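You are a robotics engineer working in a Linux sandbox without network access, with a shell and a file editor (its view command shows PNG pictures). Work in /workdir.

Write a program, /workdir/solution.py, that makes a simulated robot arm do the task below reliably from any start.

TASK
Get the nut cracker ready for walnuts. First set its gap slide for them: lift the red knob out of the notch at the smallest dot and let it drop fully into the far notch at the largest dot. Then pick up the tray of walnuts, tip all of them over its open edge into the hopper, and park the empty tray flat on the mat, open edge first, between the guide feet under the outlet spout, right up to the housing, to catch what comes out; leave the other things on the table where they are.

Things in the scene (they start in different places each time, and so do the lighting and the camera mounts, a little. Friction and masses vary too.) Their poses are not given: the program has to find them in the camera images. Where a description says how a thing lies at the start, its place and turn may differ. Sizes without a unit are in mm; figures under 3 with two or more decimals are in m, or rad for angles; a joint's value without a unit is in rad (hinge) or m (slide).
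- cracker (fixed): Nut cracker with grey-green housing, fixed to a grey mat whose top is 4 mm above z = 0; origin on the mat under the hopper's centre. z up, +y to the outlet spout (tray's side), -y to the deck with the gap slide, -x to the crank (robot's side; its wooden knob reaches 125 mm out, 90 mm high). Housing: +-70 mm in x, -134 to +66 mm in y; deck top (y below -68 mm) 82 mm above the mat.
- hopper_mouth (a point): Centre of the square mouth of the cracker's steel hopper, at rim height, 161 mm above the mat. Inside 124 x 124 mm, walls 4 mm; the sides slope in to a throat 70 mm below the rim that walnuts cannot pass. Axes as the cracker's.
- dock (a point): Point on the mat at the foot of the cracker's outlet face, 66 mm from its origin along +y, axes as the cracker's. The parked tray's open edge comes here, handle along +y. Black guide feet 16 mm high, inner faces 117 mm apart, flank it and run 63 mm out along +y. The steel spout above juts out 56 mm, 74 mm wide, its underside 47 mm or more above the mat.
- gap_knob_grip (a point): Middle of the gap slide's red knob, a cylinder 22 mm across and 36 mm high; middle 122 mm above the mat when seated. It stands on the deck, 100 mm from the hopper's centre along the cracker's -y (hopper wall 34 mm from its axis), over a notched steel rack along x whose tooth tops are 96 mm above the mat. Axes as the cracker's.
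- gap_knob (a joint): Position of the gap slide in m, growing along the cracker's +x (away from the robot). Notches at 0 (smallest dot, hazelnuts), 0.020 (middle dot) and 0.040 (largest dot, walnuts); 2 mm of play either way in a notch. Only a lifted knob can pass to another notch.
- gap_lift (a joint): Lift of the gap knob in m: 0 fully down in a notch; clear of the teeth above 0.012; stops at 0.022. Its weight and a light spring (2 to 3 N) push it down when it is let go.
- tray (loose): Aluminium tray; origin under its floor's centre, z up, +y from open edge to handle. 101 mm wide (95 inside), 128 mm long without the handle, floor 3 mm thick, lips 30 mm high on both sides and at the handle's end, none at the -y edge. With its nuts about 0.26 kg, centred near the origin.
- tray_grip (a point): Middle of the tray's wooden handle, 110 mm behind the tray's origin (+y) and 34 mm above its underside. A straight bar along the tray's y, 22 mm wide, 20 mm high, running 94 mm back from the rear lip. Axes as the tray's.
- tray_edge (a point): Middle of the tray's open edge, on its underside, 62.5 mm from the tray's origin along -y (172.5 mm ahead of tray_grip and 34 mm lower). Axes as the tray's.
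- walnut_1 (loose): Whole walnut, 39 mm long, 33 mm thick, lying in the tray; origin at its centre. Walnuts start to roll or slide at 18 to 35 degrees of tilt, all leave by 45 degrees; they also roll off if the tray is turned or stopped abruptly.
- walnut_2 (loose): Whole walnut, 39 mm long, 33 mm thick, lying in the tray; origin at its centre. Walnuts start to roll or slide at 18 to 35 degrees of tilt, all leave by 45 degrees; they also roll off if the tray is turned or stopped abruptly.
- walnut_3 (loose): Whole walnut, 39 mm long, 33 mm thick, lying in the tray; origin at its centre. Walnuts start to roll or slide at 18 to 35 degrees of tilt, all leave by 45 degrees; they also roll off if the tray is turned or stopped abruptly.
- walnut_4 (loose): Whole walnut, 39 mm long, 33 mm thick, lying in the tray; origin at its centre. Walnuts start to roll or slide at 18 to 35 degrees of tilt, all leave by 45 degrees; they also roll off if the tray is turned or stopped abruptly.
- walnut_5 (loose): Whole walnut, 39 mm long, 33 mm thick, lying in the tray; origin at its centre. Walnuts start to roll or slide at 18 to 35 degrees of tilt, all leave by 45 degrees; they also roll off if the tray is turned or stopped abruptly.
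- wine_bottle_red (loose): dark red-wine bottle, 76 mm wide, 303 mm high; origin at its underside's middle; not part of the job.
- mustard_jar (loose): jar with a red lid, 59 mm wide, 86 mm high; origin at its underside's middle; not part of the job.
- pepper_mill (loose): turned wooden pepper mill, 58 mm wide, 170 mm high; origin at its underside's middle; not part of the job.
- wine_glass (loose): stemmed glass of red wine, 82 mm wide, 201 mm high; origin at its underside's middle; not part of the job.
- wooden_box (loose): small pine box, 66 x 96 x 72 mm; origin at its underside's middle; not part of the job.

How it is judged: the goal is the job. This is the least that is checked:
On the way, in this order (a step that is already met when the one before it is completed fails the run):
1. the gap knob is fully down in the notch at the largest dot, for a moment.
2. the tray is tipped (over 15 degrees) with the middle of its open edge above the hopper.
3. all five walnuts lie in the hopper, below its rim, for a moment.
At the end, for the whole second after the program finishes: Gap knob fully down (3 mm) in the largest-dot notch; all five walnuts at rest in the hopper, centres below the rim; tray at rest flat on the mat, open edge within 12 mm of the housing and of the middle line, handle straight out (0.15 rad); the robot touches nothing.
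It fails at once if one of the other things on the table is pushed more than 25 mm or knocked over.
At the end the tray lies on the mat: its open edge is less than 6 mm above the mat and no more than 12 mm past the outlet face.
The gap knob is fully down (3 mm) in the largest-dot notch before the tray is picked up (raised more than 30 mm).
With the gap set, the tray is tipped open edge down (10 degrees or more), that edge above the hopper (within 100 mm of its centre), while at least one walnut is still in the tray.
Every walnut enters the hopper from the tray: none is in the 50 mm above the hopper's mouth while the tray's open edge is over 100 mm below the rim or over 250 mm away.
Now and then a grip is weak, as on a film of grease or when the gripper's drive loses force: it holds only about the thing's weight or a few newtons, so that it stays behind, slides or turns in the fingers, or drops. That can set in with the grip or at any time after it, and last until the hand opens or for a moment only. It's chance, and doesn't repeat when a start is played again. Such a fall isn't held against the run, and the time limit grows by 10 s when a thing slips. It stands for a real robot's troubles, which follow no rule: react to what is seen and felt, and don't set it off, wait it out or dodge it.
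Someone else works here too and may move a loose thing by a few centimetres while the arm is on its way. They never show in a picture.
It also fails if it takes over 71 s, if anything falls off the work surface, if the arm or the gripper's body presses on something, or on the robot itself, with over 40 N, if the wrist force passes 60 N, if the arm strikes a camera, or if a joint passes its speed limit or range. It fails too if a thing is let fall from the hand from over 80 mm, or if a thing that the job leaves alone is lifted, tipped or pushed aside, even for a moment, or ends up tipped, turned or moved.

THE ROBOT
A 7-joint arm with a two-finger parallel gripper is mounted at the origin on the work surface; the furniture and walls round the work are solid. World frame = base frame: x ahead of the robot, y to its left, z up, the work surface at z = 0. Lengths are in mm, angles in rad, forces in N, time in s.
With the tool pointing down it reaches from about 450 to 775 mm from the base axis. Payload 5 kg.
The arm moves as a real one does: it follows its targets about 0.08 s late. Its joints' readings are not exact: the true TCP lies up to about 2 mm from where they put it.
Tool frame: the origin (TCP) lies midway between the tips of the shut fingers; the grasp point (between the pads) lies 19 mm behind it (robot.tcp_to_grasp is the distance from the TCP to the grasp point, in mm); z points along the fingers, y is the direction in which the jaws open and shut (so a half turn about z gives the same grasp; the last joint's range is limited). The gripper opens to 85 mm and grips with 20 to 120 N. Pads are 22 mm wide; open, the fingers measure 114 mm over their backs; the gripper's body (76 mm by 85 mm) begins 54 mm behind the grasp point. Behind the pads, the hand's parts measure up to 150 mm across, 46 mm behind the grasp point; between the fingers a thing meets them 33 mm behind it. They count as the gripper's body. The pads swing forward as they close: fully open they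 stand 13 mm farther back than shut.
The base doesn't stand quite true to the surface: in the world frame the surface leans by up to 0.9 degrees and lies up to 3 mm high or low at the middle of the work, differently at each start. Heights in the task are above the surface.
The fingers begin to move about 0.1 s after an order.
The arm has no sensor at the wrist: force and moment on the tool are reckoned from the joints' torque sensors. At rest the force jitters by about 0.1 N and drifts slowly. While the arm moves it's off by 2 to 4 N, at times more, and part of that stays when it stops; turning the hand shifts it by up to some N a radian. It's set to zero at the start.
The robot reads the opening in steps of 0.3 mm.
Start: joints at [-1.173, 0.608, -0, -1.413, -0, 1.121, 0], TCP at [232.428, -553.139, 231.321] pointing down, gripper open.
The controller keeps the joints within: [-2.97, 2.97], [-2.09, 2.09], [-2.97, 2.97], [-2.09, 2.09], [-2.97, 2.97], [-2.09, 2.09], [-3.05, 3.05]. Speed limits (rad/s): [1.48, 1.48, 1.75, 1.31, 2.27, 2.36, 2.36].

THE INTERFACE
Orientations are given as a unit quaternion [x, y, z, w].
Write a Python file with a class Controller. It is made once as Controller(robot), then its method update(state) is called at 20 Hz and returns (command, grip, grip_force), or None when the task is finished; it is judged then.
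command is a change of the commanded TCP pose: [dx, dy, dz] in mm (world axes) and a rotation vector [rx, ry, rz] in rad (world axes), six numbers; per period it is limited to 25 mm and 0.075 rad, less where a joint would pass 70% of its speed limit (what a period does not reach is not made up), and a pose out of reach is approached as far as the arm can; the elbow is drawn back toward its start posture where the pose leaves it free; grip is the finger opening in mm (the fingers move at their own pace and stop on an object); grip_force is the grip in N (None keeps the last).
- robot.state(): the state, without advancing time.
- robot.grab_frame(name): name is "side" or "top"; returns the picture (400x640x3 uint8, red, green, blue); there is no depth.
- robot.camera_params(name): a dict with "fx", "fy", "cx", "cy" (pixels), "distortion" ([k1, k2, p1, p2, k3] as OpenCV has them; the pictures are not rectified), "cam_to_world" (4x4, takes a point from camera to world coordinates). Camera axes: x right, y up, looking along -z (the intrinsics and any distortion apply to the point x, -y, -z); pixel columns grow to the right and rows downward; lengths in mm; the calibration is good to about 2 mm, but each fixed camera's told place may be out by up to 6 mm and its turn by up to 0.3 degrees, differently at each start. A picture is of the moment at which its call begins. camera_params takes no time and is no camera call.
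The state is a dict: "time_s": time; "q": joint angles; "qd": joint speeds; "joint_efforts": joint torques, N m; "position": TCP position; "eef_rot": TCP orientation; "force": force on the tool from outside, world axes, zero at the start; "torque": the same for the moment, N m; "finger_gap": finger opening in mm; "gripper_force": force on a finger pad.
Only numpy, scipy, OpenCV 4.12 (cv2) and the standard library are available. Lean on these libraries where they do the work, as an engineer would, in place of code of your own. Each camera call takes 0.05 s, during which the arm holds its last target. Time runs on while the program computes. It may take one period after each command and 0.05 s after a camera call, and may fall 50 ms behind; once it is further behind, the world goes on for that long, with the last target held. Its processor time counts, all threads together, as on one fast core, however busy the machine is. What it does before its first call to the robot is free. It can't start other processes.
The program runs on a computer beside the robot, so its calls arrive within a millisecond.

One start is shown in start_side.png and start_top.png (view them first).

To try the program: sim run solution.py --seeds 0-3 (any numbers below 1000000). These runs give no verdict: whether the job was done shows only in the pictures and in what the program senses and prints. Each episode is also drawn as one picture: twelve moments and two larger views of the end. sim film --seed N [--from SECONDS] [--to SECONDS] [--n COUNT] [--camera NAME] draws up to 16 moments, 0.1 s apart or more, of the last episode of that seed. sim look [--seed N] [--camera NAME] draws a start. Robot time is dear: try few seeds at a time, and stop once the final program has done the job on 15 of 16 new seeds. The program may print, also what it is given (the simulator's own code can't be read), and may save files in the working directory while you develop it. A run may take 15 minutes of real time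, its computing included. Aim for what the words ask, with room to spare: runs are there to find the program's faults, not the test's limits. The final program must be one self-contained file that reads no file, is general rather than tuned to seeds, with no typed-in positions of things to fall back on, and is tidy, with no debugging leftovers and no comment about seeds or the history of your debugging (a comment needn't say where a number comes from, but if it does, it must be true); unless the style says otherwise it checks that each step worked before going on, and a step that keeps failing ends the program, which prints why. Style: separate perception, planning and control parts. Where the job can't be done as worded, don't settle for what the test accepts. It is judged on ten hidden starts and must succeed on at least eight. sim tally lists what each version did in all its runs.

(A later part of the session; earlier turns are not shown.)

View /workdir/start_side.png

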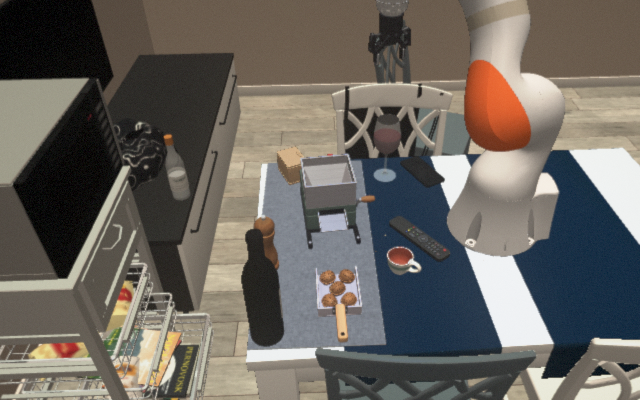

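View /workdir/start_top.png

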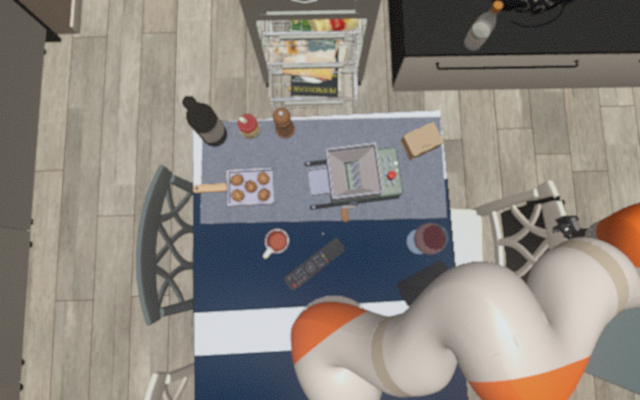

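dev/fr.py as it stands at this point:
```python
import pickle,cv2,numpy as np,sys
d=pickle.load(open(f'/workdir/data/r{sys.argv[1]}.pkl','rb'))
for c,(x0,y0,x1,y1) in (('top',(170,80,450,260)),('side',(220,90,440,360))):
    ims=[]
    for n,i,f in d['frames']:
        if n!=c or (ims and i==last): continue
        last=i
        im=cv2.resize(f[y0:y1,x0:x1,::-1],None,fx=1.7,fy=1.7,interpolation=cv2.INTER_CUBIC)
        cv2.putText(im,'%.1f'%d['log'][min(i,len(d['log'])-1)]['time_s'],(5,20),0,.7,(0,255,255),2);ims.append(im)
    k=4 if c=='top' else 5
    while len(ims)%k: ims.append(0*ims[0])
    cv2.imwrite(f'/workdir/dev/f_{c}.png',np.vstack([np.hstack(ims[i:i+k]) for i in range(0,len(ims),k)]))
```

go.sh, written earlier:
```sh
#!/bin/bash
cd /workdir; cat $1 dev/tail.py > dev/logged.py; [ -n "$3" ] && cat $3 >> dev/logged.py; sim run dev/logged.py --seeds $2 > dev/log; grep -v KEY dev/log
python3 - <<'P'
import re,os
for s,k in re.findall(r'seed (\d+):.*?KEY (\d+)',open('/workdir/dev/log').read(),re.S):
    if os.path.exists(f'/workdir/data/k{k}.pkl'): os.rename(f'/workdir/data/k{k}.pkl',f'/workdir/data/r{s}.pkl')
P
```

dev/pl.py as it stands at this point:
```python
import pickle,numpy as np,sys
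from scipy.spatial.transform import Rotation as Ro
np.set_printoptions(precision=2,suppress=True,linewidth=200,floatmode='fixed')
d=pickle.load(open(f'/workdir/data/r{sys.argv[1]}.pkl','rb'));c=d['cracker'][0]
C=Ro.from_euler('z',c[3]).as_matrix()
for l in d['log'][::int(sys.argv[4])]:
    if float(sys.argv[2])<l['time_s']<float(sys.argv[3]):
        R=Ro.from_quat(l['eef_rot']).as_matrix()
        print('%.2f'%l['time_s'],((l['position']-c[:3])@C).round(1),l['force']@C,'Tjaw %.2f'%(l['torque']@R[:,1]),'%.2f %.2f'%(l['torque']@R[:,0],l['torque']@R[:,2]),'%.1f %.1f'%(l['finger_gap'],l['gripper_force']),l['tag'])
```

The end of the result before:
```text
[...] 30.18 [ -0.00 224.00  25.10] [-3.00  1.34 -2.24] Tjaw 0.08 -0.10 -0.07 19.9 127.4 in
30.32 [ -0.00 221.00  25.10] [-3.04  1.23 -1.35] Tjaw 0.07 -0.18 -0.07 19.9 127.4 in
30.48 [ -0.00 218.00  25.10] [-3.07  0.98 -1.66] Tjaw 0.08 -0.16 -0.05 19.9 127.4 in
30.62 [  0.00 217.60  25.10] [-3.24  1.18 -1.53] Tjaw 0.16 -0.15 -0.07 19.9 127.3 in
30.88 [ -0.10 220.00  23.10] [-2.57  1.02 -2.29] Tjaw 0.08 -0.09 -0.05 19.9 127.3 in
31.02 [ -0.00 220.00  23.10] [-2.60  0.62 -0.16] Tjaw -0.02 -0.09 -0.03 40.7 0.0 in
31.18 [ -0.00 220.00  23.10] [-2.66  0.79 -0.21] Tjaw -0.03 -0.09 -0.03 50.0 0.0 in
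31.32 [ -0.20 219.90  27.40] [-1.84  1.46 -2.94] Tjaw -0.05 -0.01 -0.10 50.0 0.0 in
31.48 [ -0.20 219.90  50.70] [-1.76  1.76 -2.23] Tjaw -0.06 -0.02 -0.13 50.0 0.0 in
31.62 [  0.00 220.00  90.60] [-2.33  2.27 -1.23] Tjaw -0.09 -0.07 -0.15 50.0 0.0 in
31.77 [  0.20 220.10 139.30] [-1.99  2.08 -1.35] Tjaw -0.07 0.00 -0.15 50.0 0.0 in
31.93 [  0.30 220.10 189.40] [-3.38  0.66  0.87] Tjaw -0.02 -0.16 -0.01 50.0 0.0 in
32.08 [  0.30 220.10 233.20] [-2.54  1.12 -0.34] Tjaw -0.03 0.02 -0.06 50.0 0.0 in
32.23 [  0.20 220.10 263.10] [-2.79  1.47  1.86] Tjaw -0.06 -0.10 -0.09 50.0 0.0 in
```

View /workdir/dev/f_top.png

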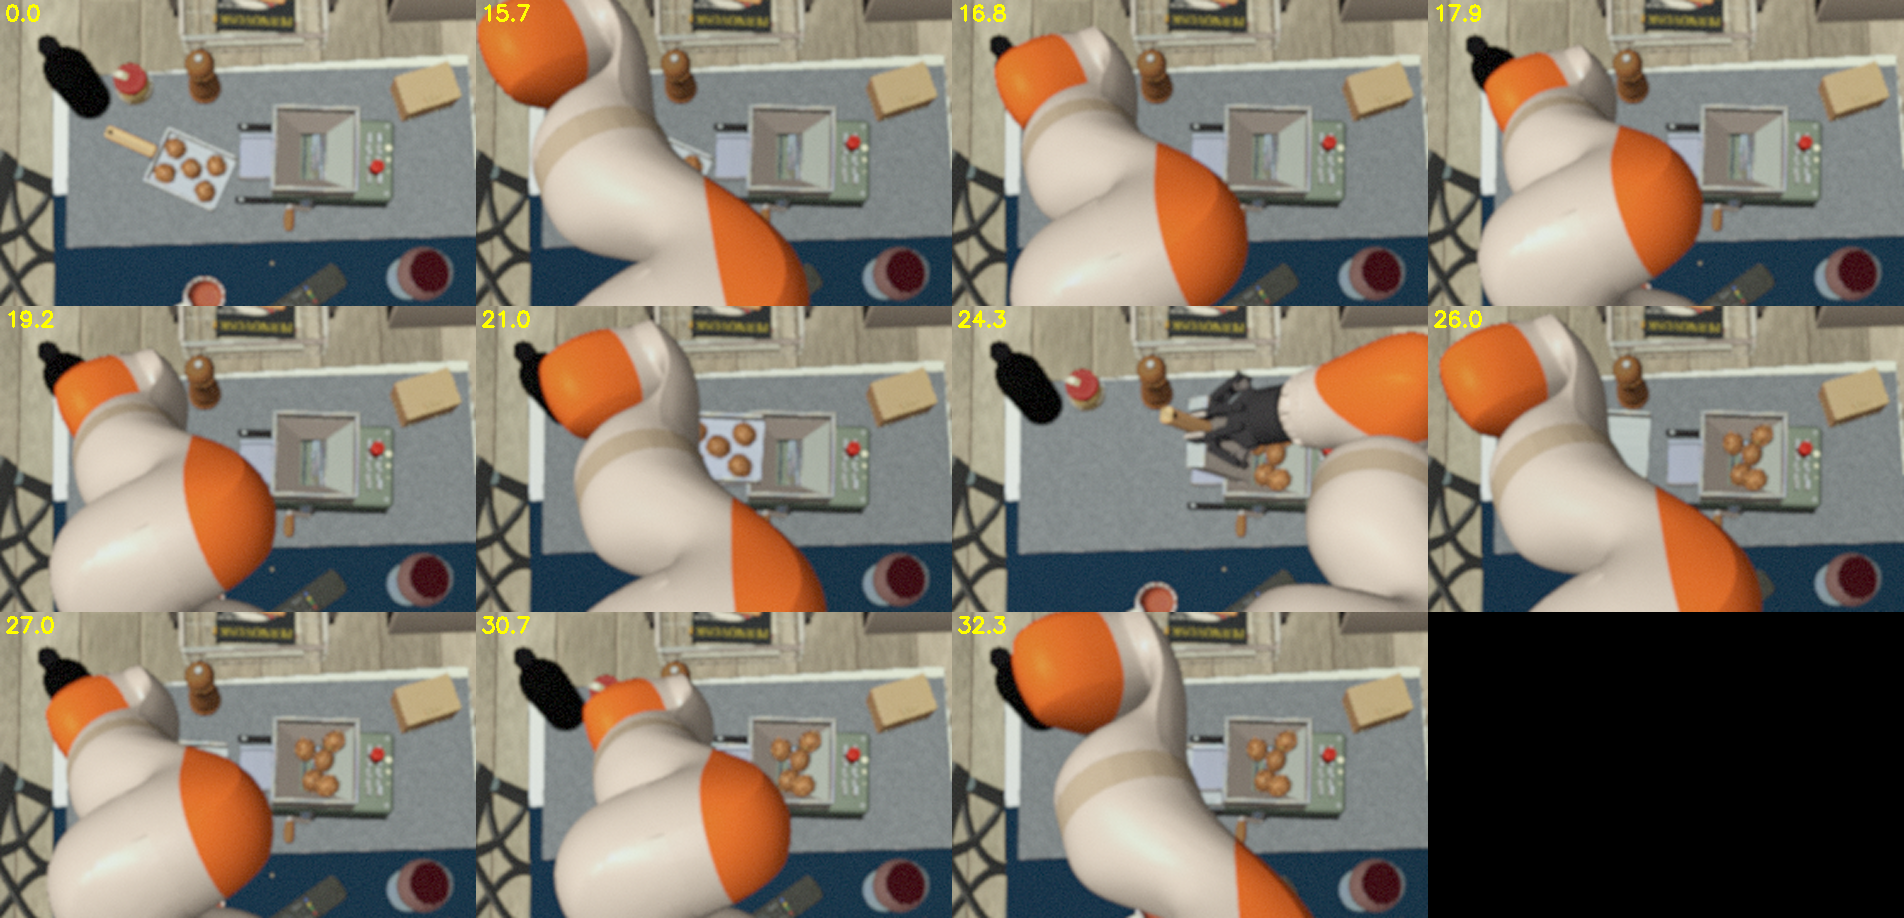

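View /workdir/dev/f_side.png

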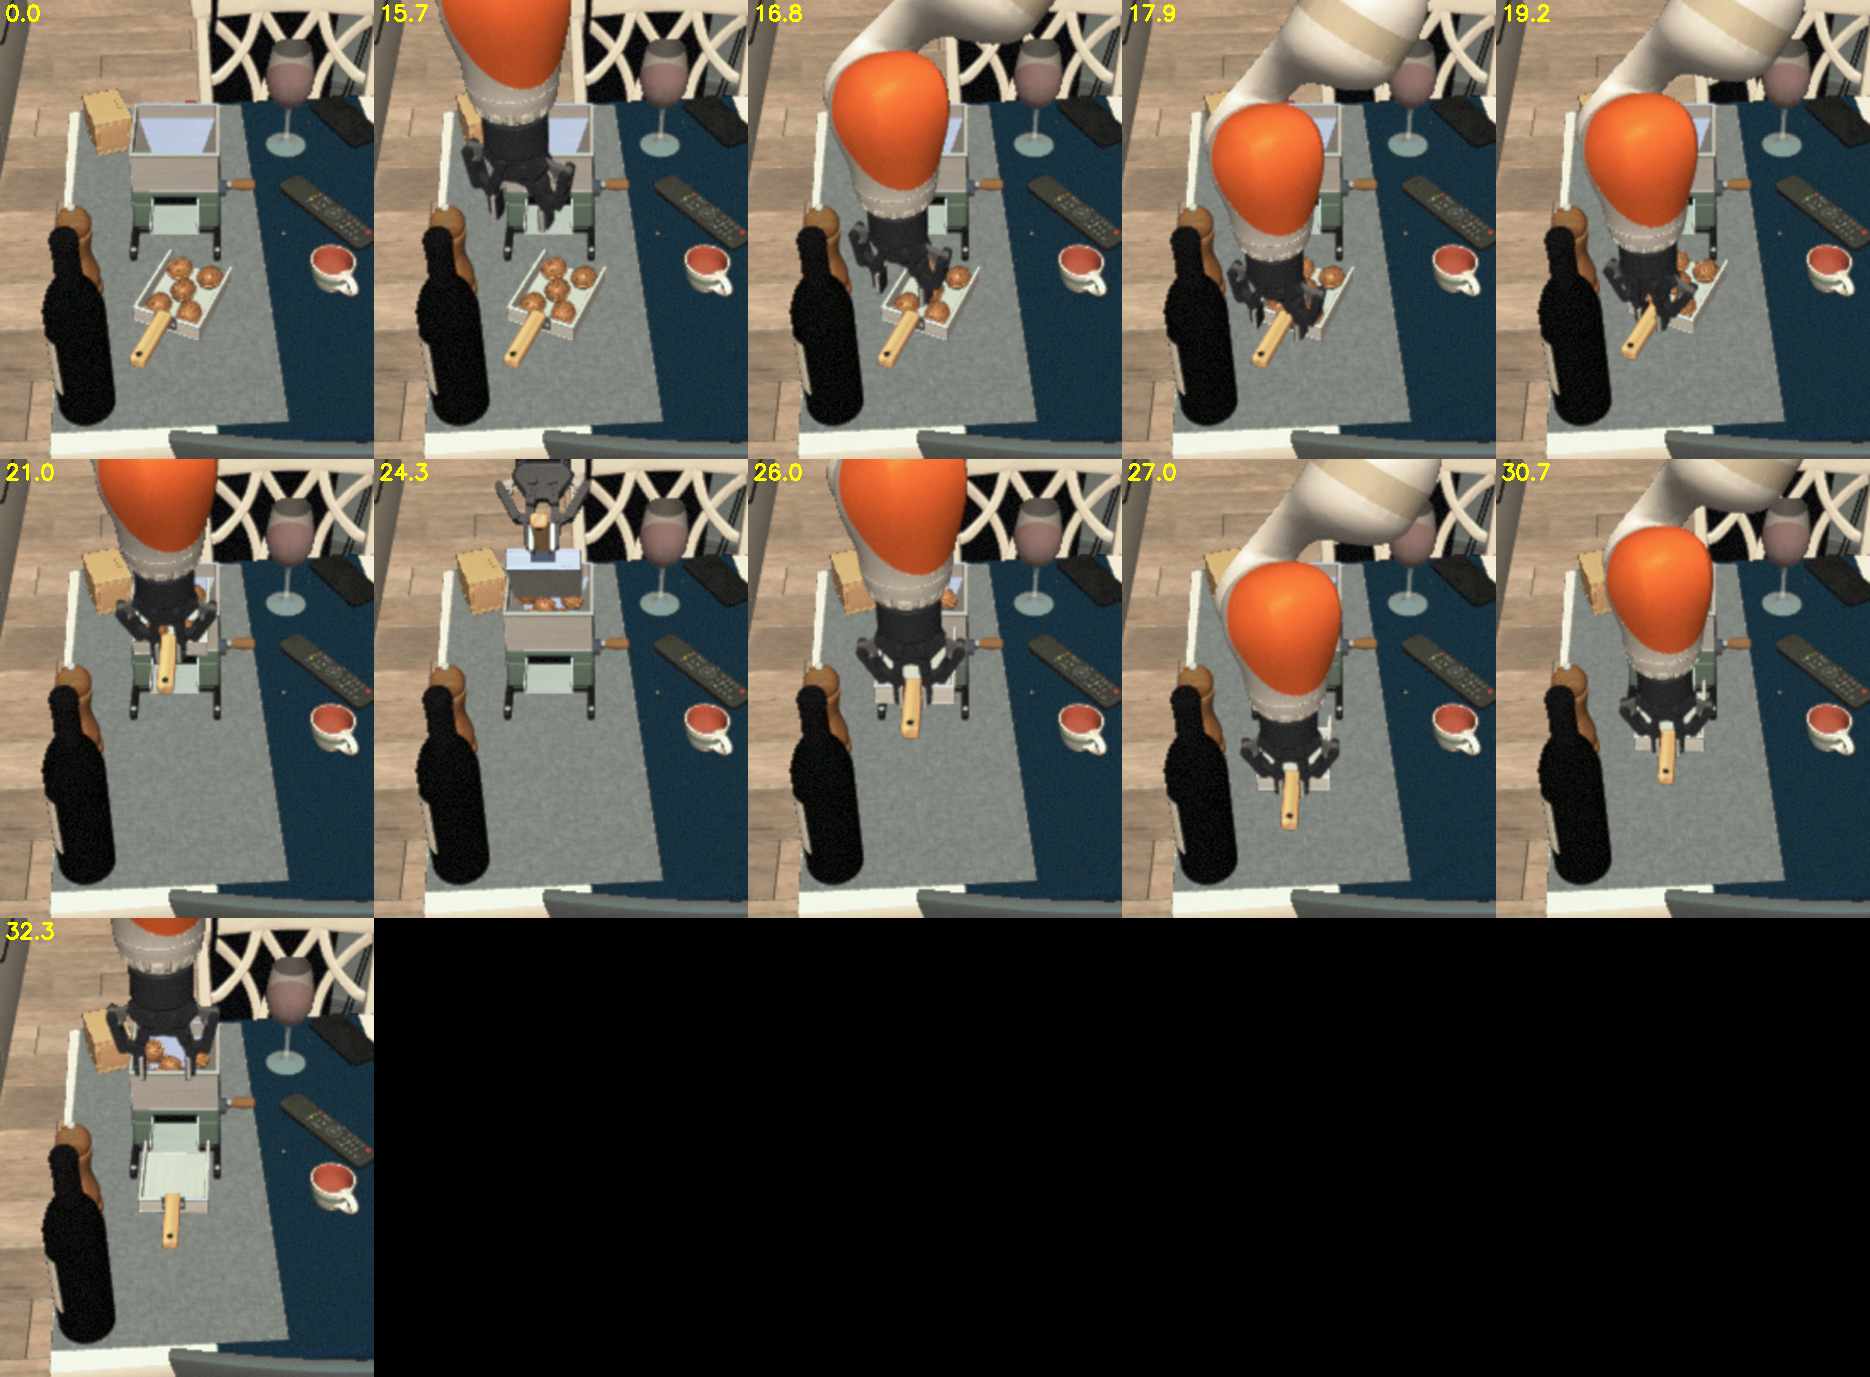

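```bash
cd /workdir; dev/go.sh dev/v0.py 4-11
```

```text
seed 4: ran (34.44 s, 0.59 s of it while the program computed)
  peaks (forces smoothed over 0.04 s; joint_speed as a share of its limit): {'wrist_N': 21.03, 'joint_speed': 0.61}
  printed:
    dx,dy 2.0713174695890118 -2.2849114570861104 [array([-5.899e+00,  3.456e+00,  0.000e+00, -5.000e-03]), array([ 2.064, -0.013,  0.   ,  0.005])]
    tray [ 4.43286987e+02  2.07228845e+02  4.00000000e+00 -7.89906603e-02]
    21.096999999999998
    slide None
    notch -1.6696620374971367
    track [ 4.40964e+02  2.05599e+02  4.00000e+00 -7.80000e-02] 0.7696334
    track [ 4.42503e+02  2.05787e+02  4.00000e+00 -6.40000e-02] 0.74670213
    track [ 4.42369e+02  2.05859e+02  4.00000e+00 -6.70000e-02] 0.58428115
    20.229999999999997
    down [0.06865408 0.00934324 6.46875786]
    in -0.9180562386198343
    track [ 4.69369e+02  8.83270e+01  4.00000e+00 -7.00000e-02] 0.7201344
    final -1.3069479282107626 3.1375256979071406 -0.004836784909434719
seed 5: ran (34.83 s, 0.53 s of it while the program computed)
  peaks (forces smoothed over 0.04 s; joint_speed as a share of its limit): {'wrist_N': 15.37, 'joint_speed': 0.63}
  printed:
    dx,dy 1.9257533432437839 -4.358525277630383 [array([-3.477,  2.256,  0.   , -0.004]), array([-4.750e-01,  9.189e+00,  0.000e+00,  4.000e-03])]
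    tray [495.67376847 125.27916288   4.          -0.76125743]
    21.096999999999998
    slide None
    notch -2.0263475531849746
    track [492.537 122.36    4.     -0.75 ] 0.5903739
    track [492.23  121.978   4.     -0.761] 0.4738895
    track [491.724 121.729   4.     -0.746] 0.38356665
    20.229999999999997
    down [1.51523165e-02 2.08497764e-03 3.24414323e+00]
    in -1.2403065039546777
    track [ 4.57893e+02 -1.91090e+01  4.00000e+00  5.00000e-03] 0.71953446
    final -1.5383781359546154 -0.1361226219290057 -0.006929500159151412
seed 6: ran (32.06 s, 0.46 s of it while the program computed)
  peaks (forces smoothed over 0.04 s; joint_speed as a share of its limit): {'wrist_N': 21.9, 'joint_speed': 0.61}
  printed:
    dx,dy 1.2012932273751176 -0.16695499675618747 [array([-1.195, -0.768,  0.   ,  0.005]), array([-1.227,  2.019,  0.   , -0.005])]
    tray [4.47600437e+02 2.51330650e+02 4.00000000e+00 9.89816940e-02]
    21.096999999999998
    slide None
    notch -1.7769645701232477
    track [4.47408e+02 2.50572e+02 4.00000e+00 8.30000e-02] 0.84165263
    track [4.40219e+02 2.50361e+02 4.00000e+00 2.60000e-02] 0.53966254
    track [4.47993e+02 2.49831e+02 4.00000e+00 8.30000e-02] 0.4757229
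    20.519
    Traceback (most recent call last):
      File "/workdir/dev/logged.py", line 366, in update
        try: out=super().update(st)
                 ~~~~~~~~~~~~~~^^^^
      File "/workdir/dev/logged.py", line 263, in update
        return next(self.steps, None)
      File "/workdir/dev/logged.py", line 338, in run
        print('down',p-hold(c.at(0,142,0),c.yaw,0)[0])
                     ~^~~~~~~~~~~~~~~~~~~~~~~~~~~~~~~
    TypeError: unsupported operand type(s) for -: 'NoneType' and 'float'
seed 7: ran (34.57 s, 0.52 s of it while the program computed)
  peaks (forces smoothed over 0.04 s; joint_speed as a share of its limit): {'wrist_N': 21.18, 'joint_speed': 0.61}
  printed:
    dx,dy 0.9956112475238719 -2.252654040895989 [array([-1.55 ,  0.948,  0.   ,  0.002]), array([-4.050e-01,  5.324e+00,  0.000e+00, -2.000e-03])]
    tray [4.45890534e+02 1.71946114e+02 4.00000000e+00 3.15265351e-01]
    21.096999999999998
    slide None
    notch -1.8484761977586839
    track [4.44781e+02 1.68899e+02 4.00000e+00 3.13000e-01] 0.8976766
    track [4.44575e+02 1.68972e+02 4.00000e+00 3.12000e-01] 0.8204897
    track [4.44735e+02 1.68569e+02 4.00000e+00 3.09000e-01] 0.603957
    20.229999999999997
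    down [0.02456071 0.04644249 4.50435719]
    in -0.41171948571186573
    track [ 4.82437e+02  6.60730e+01  4.00000e+00 -1.40000e-02] 0.7169766
    final -1.600157352216421 2.582648181943063 -0.006325367756399008
seed 8: ran (34.81 s, 0.41 s of it while the program computed)
  peaks (forces smoothed over 0.04 s; joint_speed as a share of its limit): {'wrist_N': 16.62, 'joint_speed': 0.62}
  printed:
    dx,dy 3.3437930120553787 3.233363017605086 [array([-2.086, -3.221,  0.   ,  0.   ]), array([-3.065, -5.396,  0.   , -0.   ])]
    tray [4.67639236e+02 1.45705587e+02 4.00000000e+00 1.64891183e-02]
    21.096999999999998
    slide None
    notch -1.8485952266214074
    track [4.65839e+02 1.47273e+02 4.00000e+00 8.00000e-03] 0.73395836
    track [4.65112e+02 1.47139e+02 4.00000e+00 4.00000e-03] 0.7581093
    track [464.74  147.503   4.      0.   ] 0.61065674
    19.940999999999995
    down [0.02010779 0.04236728 5.2914628 ]
    in 2.8555043345218287
    track [4.25602e+02 4.79650e+01 4.00000e+00 2.09000e-01] 0.7708741
    final -1.6699753508735935 5.423339782625418 -0.006071071326307964
seed 9: ran (33.74 s, 0.49 s of it while the program computed)
  peaks (forces smoothed over 0.04 s; joint_speed as a share of its limit): {'wrist_N': 18.78, 'joint_speed': 0.62}
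  printed:
    dx,dy -3.7154116396995 -6.180974078005862 [array([ 5.100e+00,  1.273e+00,  0.000e+00, -3.000e-03]), array([3.4020e+00, 1.6449e+01, 0.0000e+00, 3.0000e-03])]
    tray [494.64324753  97.28373547   4.           0.5073331 ]
    21.096999999999998
    slide None
    notch -1.7004553843988592
    track [492.198  93.289   4.      0.511] 0.8759006
    track [492.241  93.281   4.      0.512] 0.78343534
    track [492.013  92.841   4.      0.509] 0.62342554
    19.940999999999995
    down [0.13425168 0.09345084 5.81613505]
    in -0.7668018074877809
    track [ 4.60938e+02 -1.35420e+01  4.00000e+00 -8.90000e-02] 0.74431044
    final -1.3371061673308617 0.2917008367511458 -0.0003717221120908415
seed 10: ran (34.73 s, 0.43 s of it while the program computed)
  peaks (forces smoothed over 0.04 s; joint_speed as a share of its limit): {'wrist_N': 12.18, 'joint_speed': 0.6}
  printed:
    dx,dy -0.3703223753313942 -4.936981124881863 [array([-1.522,  2.694,  0.   , -0.005]), array([3.5200e-01, 1.0101e+01, 0.0000e+00, 5.0000e-03])]
    tray [476.11830797 260.03480524   4.           0.93759212]
    21.096999999999998
    slide None
    notch -1.854774738291196
    track [473.956 257.044   4.      0.955] 0.81258065
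    track [474.132 256.772   4.      0.958] 0.65581024
    track [474.034 256.918   4.      0.958] 0.65478665
    20.229999999999997
    down [4.62526249e-02 1.49603385e-03 4.88966211e+00]
    in -0.08062975575378392
    track [4.21087e+02 5.74310e+01 4.00000e+00 1.94000e-01] 0.7735592
    final -1.9145237496719887 2.4594644747634917 0.0005312423345574246
seed 11: ran (34.94 s, 0.49 s of it while the program computed)
  peaks (forces smoothed over 0.04 s; joint_speed as a share of its limit): {'wrist_N': 19.15, 'joint_speed': 0.62}
  printed:
    dx,dy -1.9934230560633566 -1.1365157754721382 [array([-8.341e+00,  6.400e-01,  0.000e+00, -7.000e-03]), array([1.2495e+01, 1.7580e+00, 0.0000e+00, 7.0000e-03])]
    tray [ 4.82233737e+02  2.02696278e+02  4.00000000e+00 -6.09489165e-02]
    21.096999999999998
    slide None
    notch -1.8090658477618557
    track [ 4.80364e+02  2.05254e+02  4.00000e+00 -6.10000e-02] 0.81331646
    track [ 4.83983e+02  2.05193e+02  4.00000e+00 -2.80000e-02] 0.64318264
    track [ 4.80369e+02  2.05231e+02  4.00000e+00 -5.90000e-02] 0.48545456
    19.652
    down [0.04808463 0.05280971 5.71566162]
    in 1.2342510881740607
    track [ 4.61472e+02 -1.78180e+01  4.00000e+00 -8.20000e-02] 0.737493
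    final -3.2304213171803347 4.23783807594814 -0.0030842724782198794
seed 4 drawn, picture: /workdir/pics/film_31_4.png
seed 5 drawn, picture: /workdir/pics/film_31_5.png
seed 6 drawn, picture: /workdir/pics/film_31_6.png
seed 7 drawn, picture: /workdir/pics/film_31_7.png
seed 8 drawn, picture: /workdir/pics/film_31_8.png
seed 9 drawn, picture: /workdir/pics/film_31_9.png
seed 10 drawn, picture: /workdir/pics/film_31_10.png
seed 11 drawn, picture: /workdir/pics/film_31_11.png
8 run
```

```bash
cd /workdir; sed -i "s/c=d\['cracker'\]\[0\]/c=d['cracker'][0] if d['cracker'] else np.zeros(4)/" dev/pl.py; python3 dev/fr.py 6; python3 dev/pl.py 6 18 31 3
```

View /workdir/dev/f_side.png

View /workdir/pics/film_31_6.png

```text
18.36 [439.70 344.30  90.50] [-6.11 -6.83  1.02] Tjaw -0.95 0.93 1.63 56.1 0.0 go
18.51 [439.50 344.30  83.90] [-5.37 -6.62  1.41] Tjaw -0.99 0.77 1.51 56.1 0.0 go
18.66 [439.10 344.30  70.20] [-5.68 -6.51  0.59] Tjaw -0.94 0.86 1.53 56.1 0.0 go
18.81 [438.60 344.30  53.20] [-5.30 -7.81  0.35] Tjaw -1.14 0.77 1.67 56.1 0.0 go
18.96 [438.20 344.30  36.90] [-5.63 -6.48  0.89] Tjaw -1.09 0.65 1.52 56.1 0.0 go
19.11 [437.80 344.30  25.10] [-4.39 -6.27 -0.13] Tjaw -0.97 0.59 1.35 56.1 0.0 go
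19.41 [437.70 344.30  21.00] [-3.67 -5.51  1.10] Tjaw -0.91 0.42 1.18 56.1 0.0 grip
19.56 [437.80 344.30  21.00] [-3.52 -5.65  0.79] Tjaw -0.91 0.42 1.19 35.3 0.0 grip
19.71 [437.80 344.40  21.20] [-4.23 -6.49  8.56] Tjaw -1.28 0.58 1.29 20.5 114.0 grip
19.86 [437.90 344.40  21.10] [-3.42 -4.86  2.89] Tjaw -0.82 0.66 1.25 20.2 120.4 grip
20.01 [437.70 344.30  21.20] [-3.82 -5.68  0.19] Tjaw -0.94 0.58 1.16 21.7 17.3 lift
20.16 [437.60 344.20  28.50] [-4.24 -5.21 -0.45] Tjaw -0.84 0.63 1.18 21.7 13.2 lift
20.31 [437.80 344.40  35.70] [-5.56 -6.56  0.29] Tjaw -1.04 0.82 1.51 21.7 14.9 lift
20.56 [437.70 344.30  36.10] [-5.40 -6.58 -0.88] Tjaw -1.05 0.73 1.55 21.7 16.4 lift
20.71 [437.60 344.10  44.80] [-4.86 -6.19 -3.50] Tjaw -0.80 0.80 1.35 21.4 16.4 lift
20.86 [437.70 344.40  71.00] [-5.73 -7.75 -0.84] Tjaw -1.06 0.88 1.69 4.3 0.0 lift
21.01 [437.80 344.80 107.30] [-5.34 -7.72  0.49] Tjaw -1.08 0.77 1.65 0.0 0.0 lift
21.16 [437.90 345.10 145.20] [-4.69 -6.08  0.92] Tjaw -0.77 0.74 1.38 0.0 0.0 lift
21.31 [437.90 345.30 175.90] [-4.41 -7.19  2.21] Tjaw -0.94 0.72 1.54 0.0 0.0 lift
21.46 [437.90 345.40 190.90] [-6.17 -6.17  2.52] Tjaw -0.86 0.93 1.68 0.0 0.0 carry
21.61 [437.00 338.20 191.90] [-4.37 -4.95  0.96] Tjaw -0.74 0.65 1.40 0.0 0.0 carry
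21.76 [434.90 316.60 191.50] [-5.64 -6.56  1.76] Tjaw -1.02 0.76 1.71 0.0 0.0 carry
21.91 [431.90 284.40 190.90] [-5.27 -5.01  0.88] Tjaw -0.64 0.80 1.37 0.0 0.0 carry
22.06 [428.20 247.00 190.20] [-6.27 -5.54  0.30] Tjaw -0.60 1.02 1.46 0.0 0.0 carry
22.21 [424.50 209.60 189.40] [-5.51 -6.76  1.31] Tjaw -0.87 0.78 1.52 0.0 0.0 carry
22.36 [421.30 177.40 188.80] [-5.37 -7.71  1.08] Tjaw -0.89 0.78 1.51 0.0 0.0 carry
22.51 [419.10 155.60 188.30] [-6.30 -8.05 -0.37] Tjaw -0.69 1.13 1.55 0.0 0.0 carry
22.76 [418.30 148.50 188.30] [-5.78 -5.40 -1.82] Tjaw -0.35 1.21 1.38 0.0 0.0 pour
22.91 [418.20 148.50 190.10] [-5.75 -5.88 -0.70] Tjaw -0.58 1.06 1.46 0.0 0.0 pour
23.06 [418.20 148.40 194.50] [-5.30 -6.60 -0.12] Tjaw -0.81 0.91 1.54 0.0 0.0 pour
23.21 [418.20 147.90 201.00] [-4.43 -7.40  0.88] Tjaw -1.10 0.65 1.57 0.0 0.0 pour
23.36 [418.30 146.90 209.30] [-6.12 -7.96  0.52] Tjaw -1.23 0.89 1.81 0.0 0.0 pour
23.51 [418.40 145.00 219.00] [-6.30 -7.15 -0.85] Tjaw -1.07 1.04 1.71 0.0 0.0 pour
23.66 [418.60 141.90 229.70] [-4.65 -6.37  0.51] Tjaw -1.23 0.55 1.41 0.0 0.0 pour
23.81 [419.00 137.70 240.90] [-5.75 -4.93 -1.01] Tjaw -0.99 0.87 1.33 0.0 0.0 pour
23.96 [419.40 132.10 252.20] [-5.09 -6.75 -2.26] Tjaw -1.37 0.84 1.56 0.0 0.0 pour
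24.11 [420.00 125.40 263.00] [-5.03 -6.03 -0.76] Tjaw -1.46 0.60 1.38 0.0 0.0 pour
24.26 [420.60 117.80 273.20] [-4.80 -6.48 -1.12] Tjaw -1.64 0.52 1.41 0.0 0.0 pour
24.41 [421.30 109.50 282.20] [-5.67 -7.69 -0.73] Tjaw -1.93 0.44 1.55 0.0 0.0 pour
24.56 [422.00 101.10 289.90] [-5.60 -5.40 -2.29] Tjaw -1.60 0.73 1.38 0.0 0.0 pour
24.71 [422.70  93.00 296.30] [-6.27 -5.56 -0.72] Tjaw -1.67 0.61 1.30 0.0 0.0 pour
24.86 [423.30  85.70 301.20] [-5.50 -5.62 -0.43] Tjaw -1.73 0.43 1.17 0.0 0.0 pour
25.01 [423.80  79.80 304.70] [-5.69 -4.83 -0.90] Tjaw -1.64 0.53 1.12 0.0 0.0 pour
25.16 [424.10  75.70 306.90] [-5.39 -4.02 -0.74] Tjaw -1.48 0.55 0.97 0.0 0.0 pour
25.31 [424.30  73.90 307.80] [-5.73 -3.57  0.37] Tjaw -1.34 0.56 0.84 0.0 0.0 pour
25.46 [424.30  73.80 308.00] [-5.49 -3.08  0.32] Tjaw -1.32 0.53 0.81 0.0 0.0 pour
25.61 [424.30  73.80 308.00] [-5.45 -3.01  0.10] Tjaw -1.33 0.54 0.81 0.0 0.0 pour
25.76 [424.30  73.80 308.00] [-5.39 -3.03  0.20] Tjaw -1.33 0.54 0.81 0.0 0.0 pour
26.01 [424.30  73.90 307.90] [-5.37 -3.87 -0.19] Tjaw -1.40 0.54 0.86 0.0 0.0 back
26.16 [423.80  80.60 306.00] [-5.10 -6.30 -1.93] Tjaw -1.67 0.55 1.10 0.0 0.0 back
26.31 [422.20 100.70 300.90] [-5.94 -6.95 -1.25] Tjaw -1.81 0.57 1.35 0.0 0.0 back
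26.46 [419.80 127.90 294.00] [-5.45 -4.81 -1.53] Tjaw -1.44 0.69 1.25 0.0 0.0 back
26.61 [417.60 155.20 287.30] [-5.39 -4.17  0.34] Tjaw -1.39 0.50 1.20 0.0 0.0 back
26.76 [416.00 175.40 282.40] [-4.24 -4.04 -0.40] Tjaw -1.42 0.41 1.31 0.0 0.0 back
26.91 [415.50 183.00 279.90] [-6.16 -6.74  0.93] Tjaw -1.40 0.69 1.40 0.0 0.0 back
27.06 [414.90 192.20 269.00] [-5.75 -8.57  1.09] Tjaw -1.59 0.61 1.56 0.0 0.0 back
27.21 [413.20 210.40 248.50] [-5.62 -7.24  1.26] Tjaw -1.38 0.58 1.50 0.0 0.0 back
27.36 [411.40 231.10 225.50] [-5.59 -5.81  0.55] Tjaw -1.16 0.69 1.52 0.0 0.0 back
27.51 [409.90 247.40 207.50] [-4.46 -4.64 -1.72] Tjaw -0.85 0.74 1.41 0.0 0.0 back
27.76 [409.70 253.20 199.90] [-5.27 -6.50  2.24] Tjaw -0.97 0.77 1.51 0.0 0.0 back
27.91 [409.80 253.20 185.00] [-5.18 -6.76  2.72] Tjaw -1.06 0.69 1.52 0.0 0.0 back
28.06 [409.60 253.20 154.20] [-5.63 -7.19  1.64] Tjaw -1.09 0.80 1.63 0.0 0.0 back
28.21 [409.20 253.10 115.30] [-5.24 -5.90  0.66] Tjaw -0.87 0.76 1.42 0.0 0.0 back
28.36 [408.90 253.00  76.20] [-4.32 -6.70 -0.28] Tjaw -0.98 0.65 1.43 0.0 0.0 back
28.51 [408.40 252.90  45.20] [-3.71 -6.27 -2.23] Tjaw -0.79 0.75 1.32 0.0 0.0 back
28.76 [408.20 252.80  29.00] [-5.08 -8.29 -0.88] Tjaw -1.08 0.95 1.74 0.0 0.0 down
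28.91 [408.30 252.90  29.00] [-5.23 -8.29 -0.49] Tjaw -1.08 0.95 1.74 0.0 0.0 down
29.06 [408.30 252.90  28.00] [-5.07 -8.30 -0.72] Tjaw -1.08 0.97 1.75 0.0 0.0 down
29.21 [408.30 252.90  26.80] [-5.22 -8.79 -0.67] Tjaw -1.15 0.96 1.82 0.0 0.0 down
29.36 [408.30 252.90  25.60] [-5.45 -7.93 -0.44] Tjaw -1.06 0.97 1.75 0.0 0.0 down
29.51 [408.30 252.90  24.40] [-5.48 -8.18 -0.31] Tjaw -1.10 0.94 1.75 0.0 0.0 down
29.66 [408.30 252.90  23.20] [-4.73 -7.79 -0.64] Tjaw -1.00 0.88 1.61 0.0 0.0 down
29.81 [408.30 252.90  22.00] [-4.86 -8.18  0.24] Tjaw -1.16 0.79 1.70 0.0 0.0 down
29.96 [408.30 252.90  20.80] [-5.36 -7.43  0.60] Tjaw -1.08 0.81 1.64 0.0 0.0 down
30.11 [408.30 252.90  19.60] [-5.36 -6.88  0.66] Tjaw -1.02 0.78 1.56 0.0 0.0 down
30.26 [408.30 252.90  18.40] [-5.37 -7.48  0.70] Tjaw -1.10 0.78 1.64 0.0 0.0 down
30.41 [408.30 252.90  17.20] [-5.36 -7.72  0.71] Tjaw -1.14 0.79 1.68 0.0 0.0 down
30.56 [408.30 252.90  16.00] [-5.35 -7.47  0.80] Tjaw -1.11 0.75 1.62 0.0 0.0 down
30.71 [408.30 252.90  15.10] [-5.20 -7.08  0.54] Tjaw -1.07 0.77 1.59 0.0 0.0 down
```

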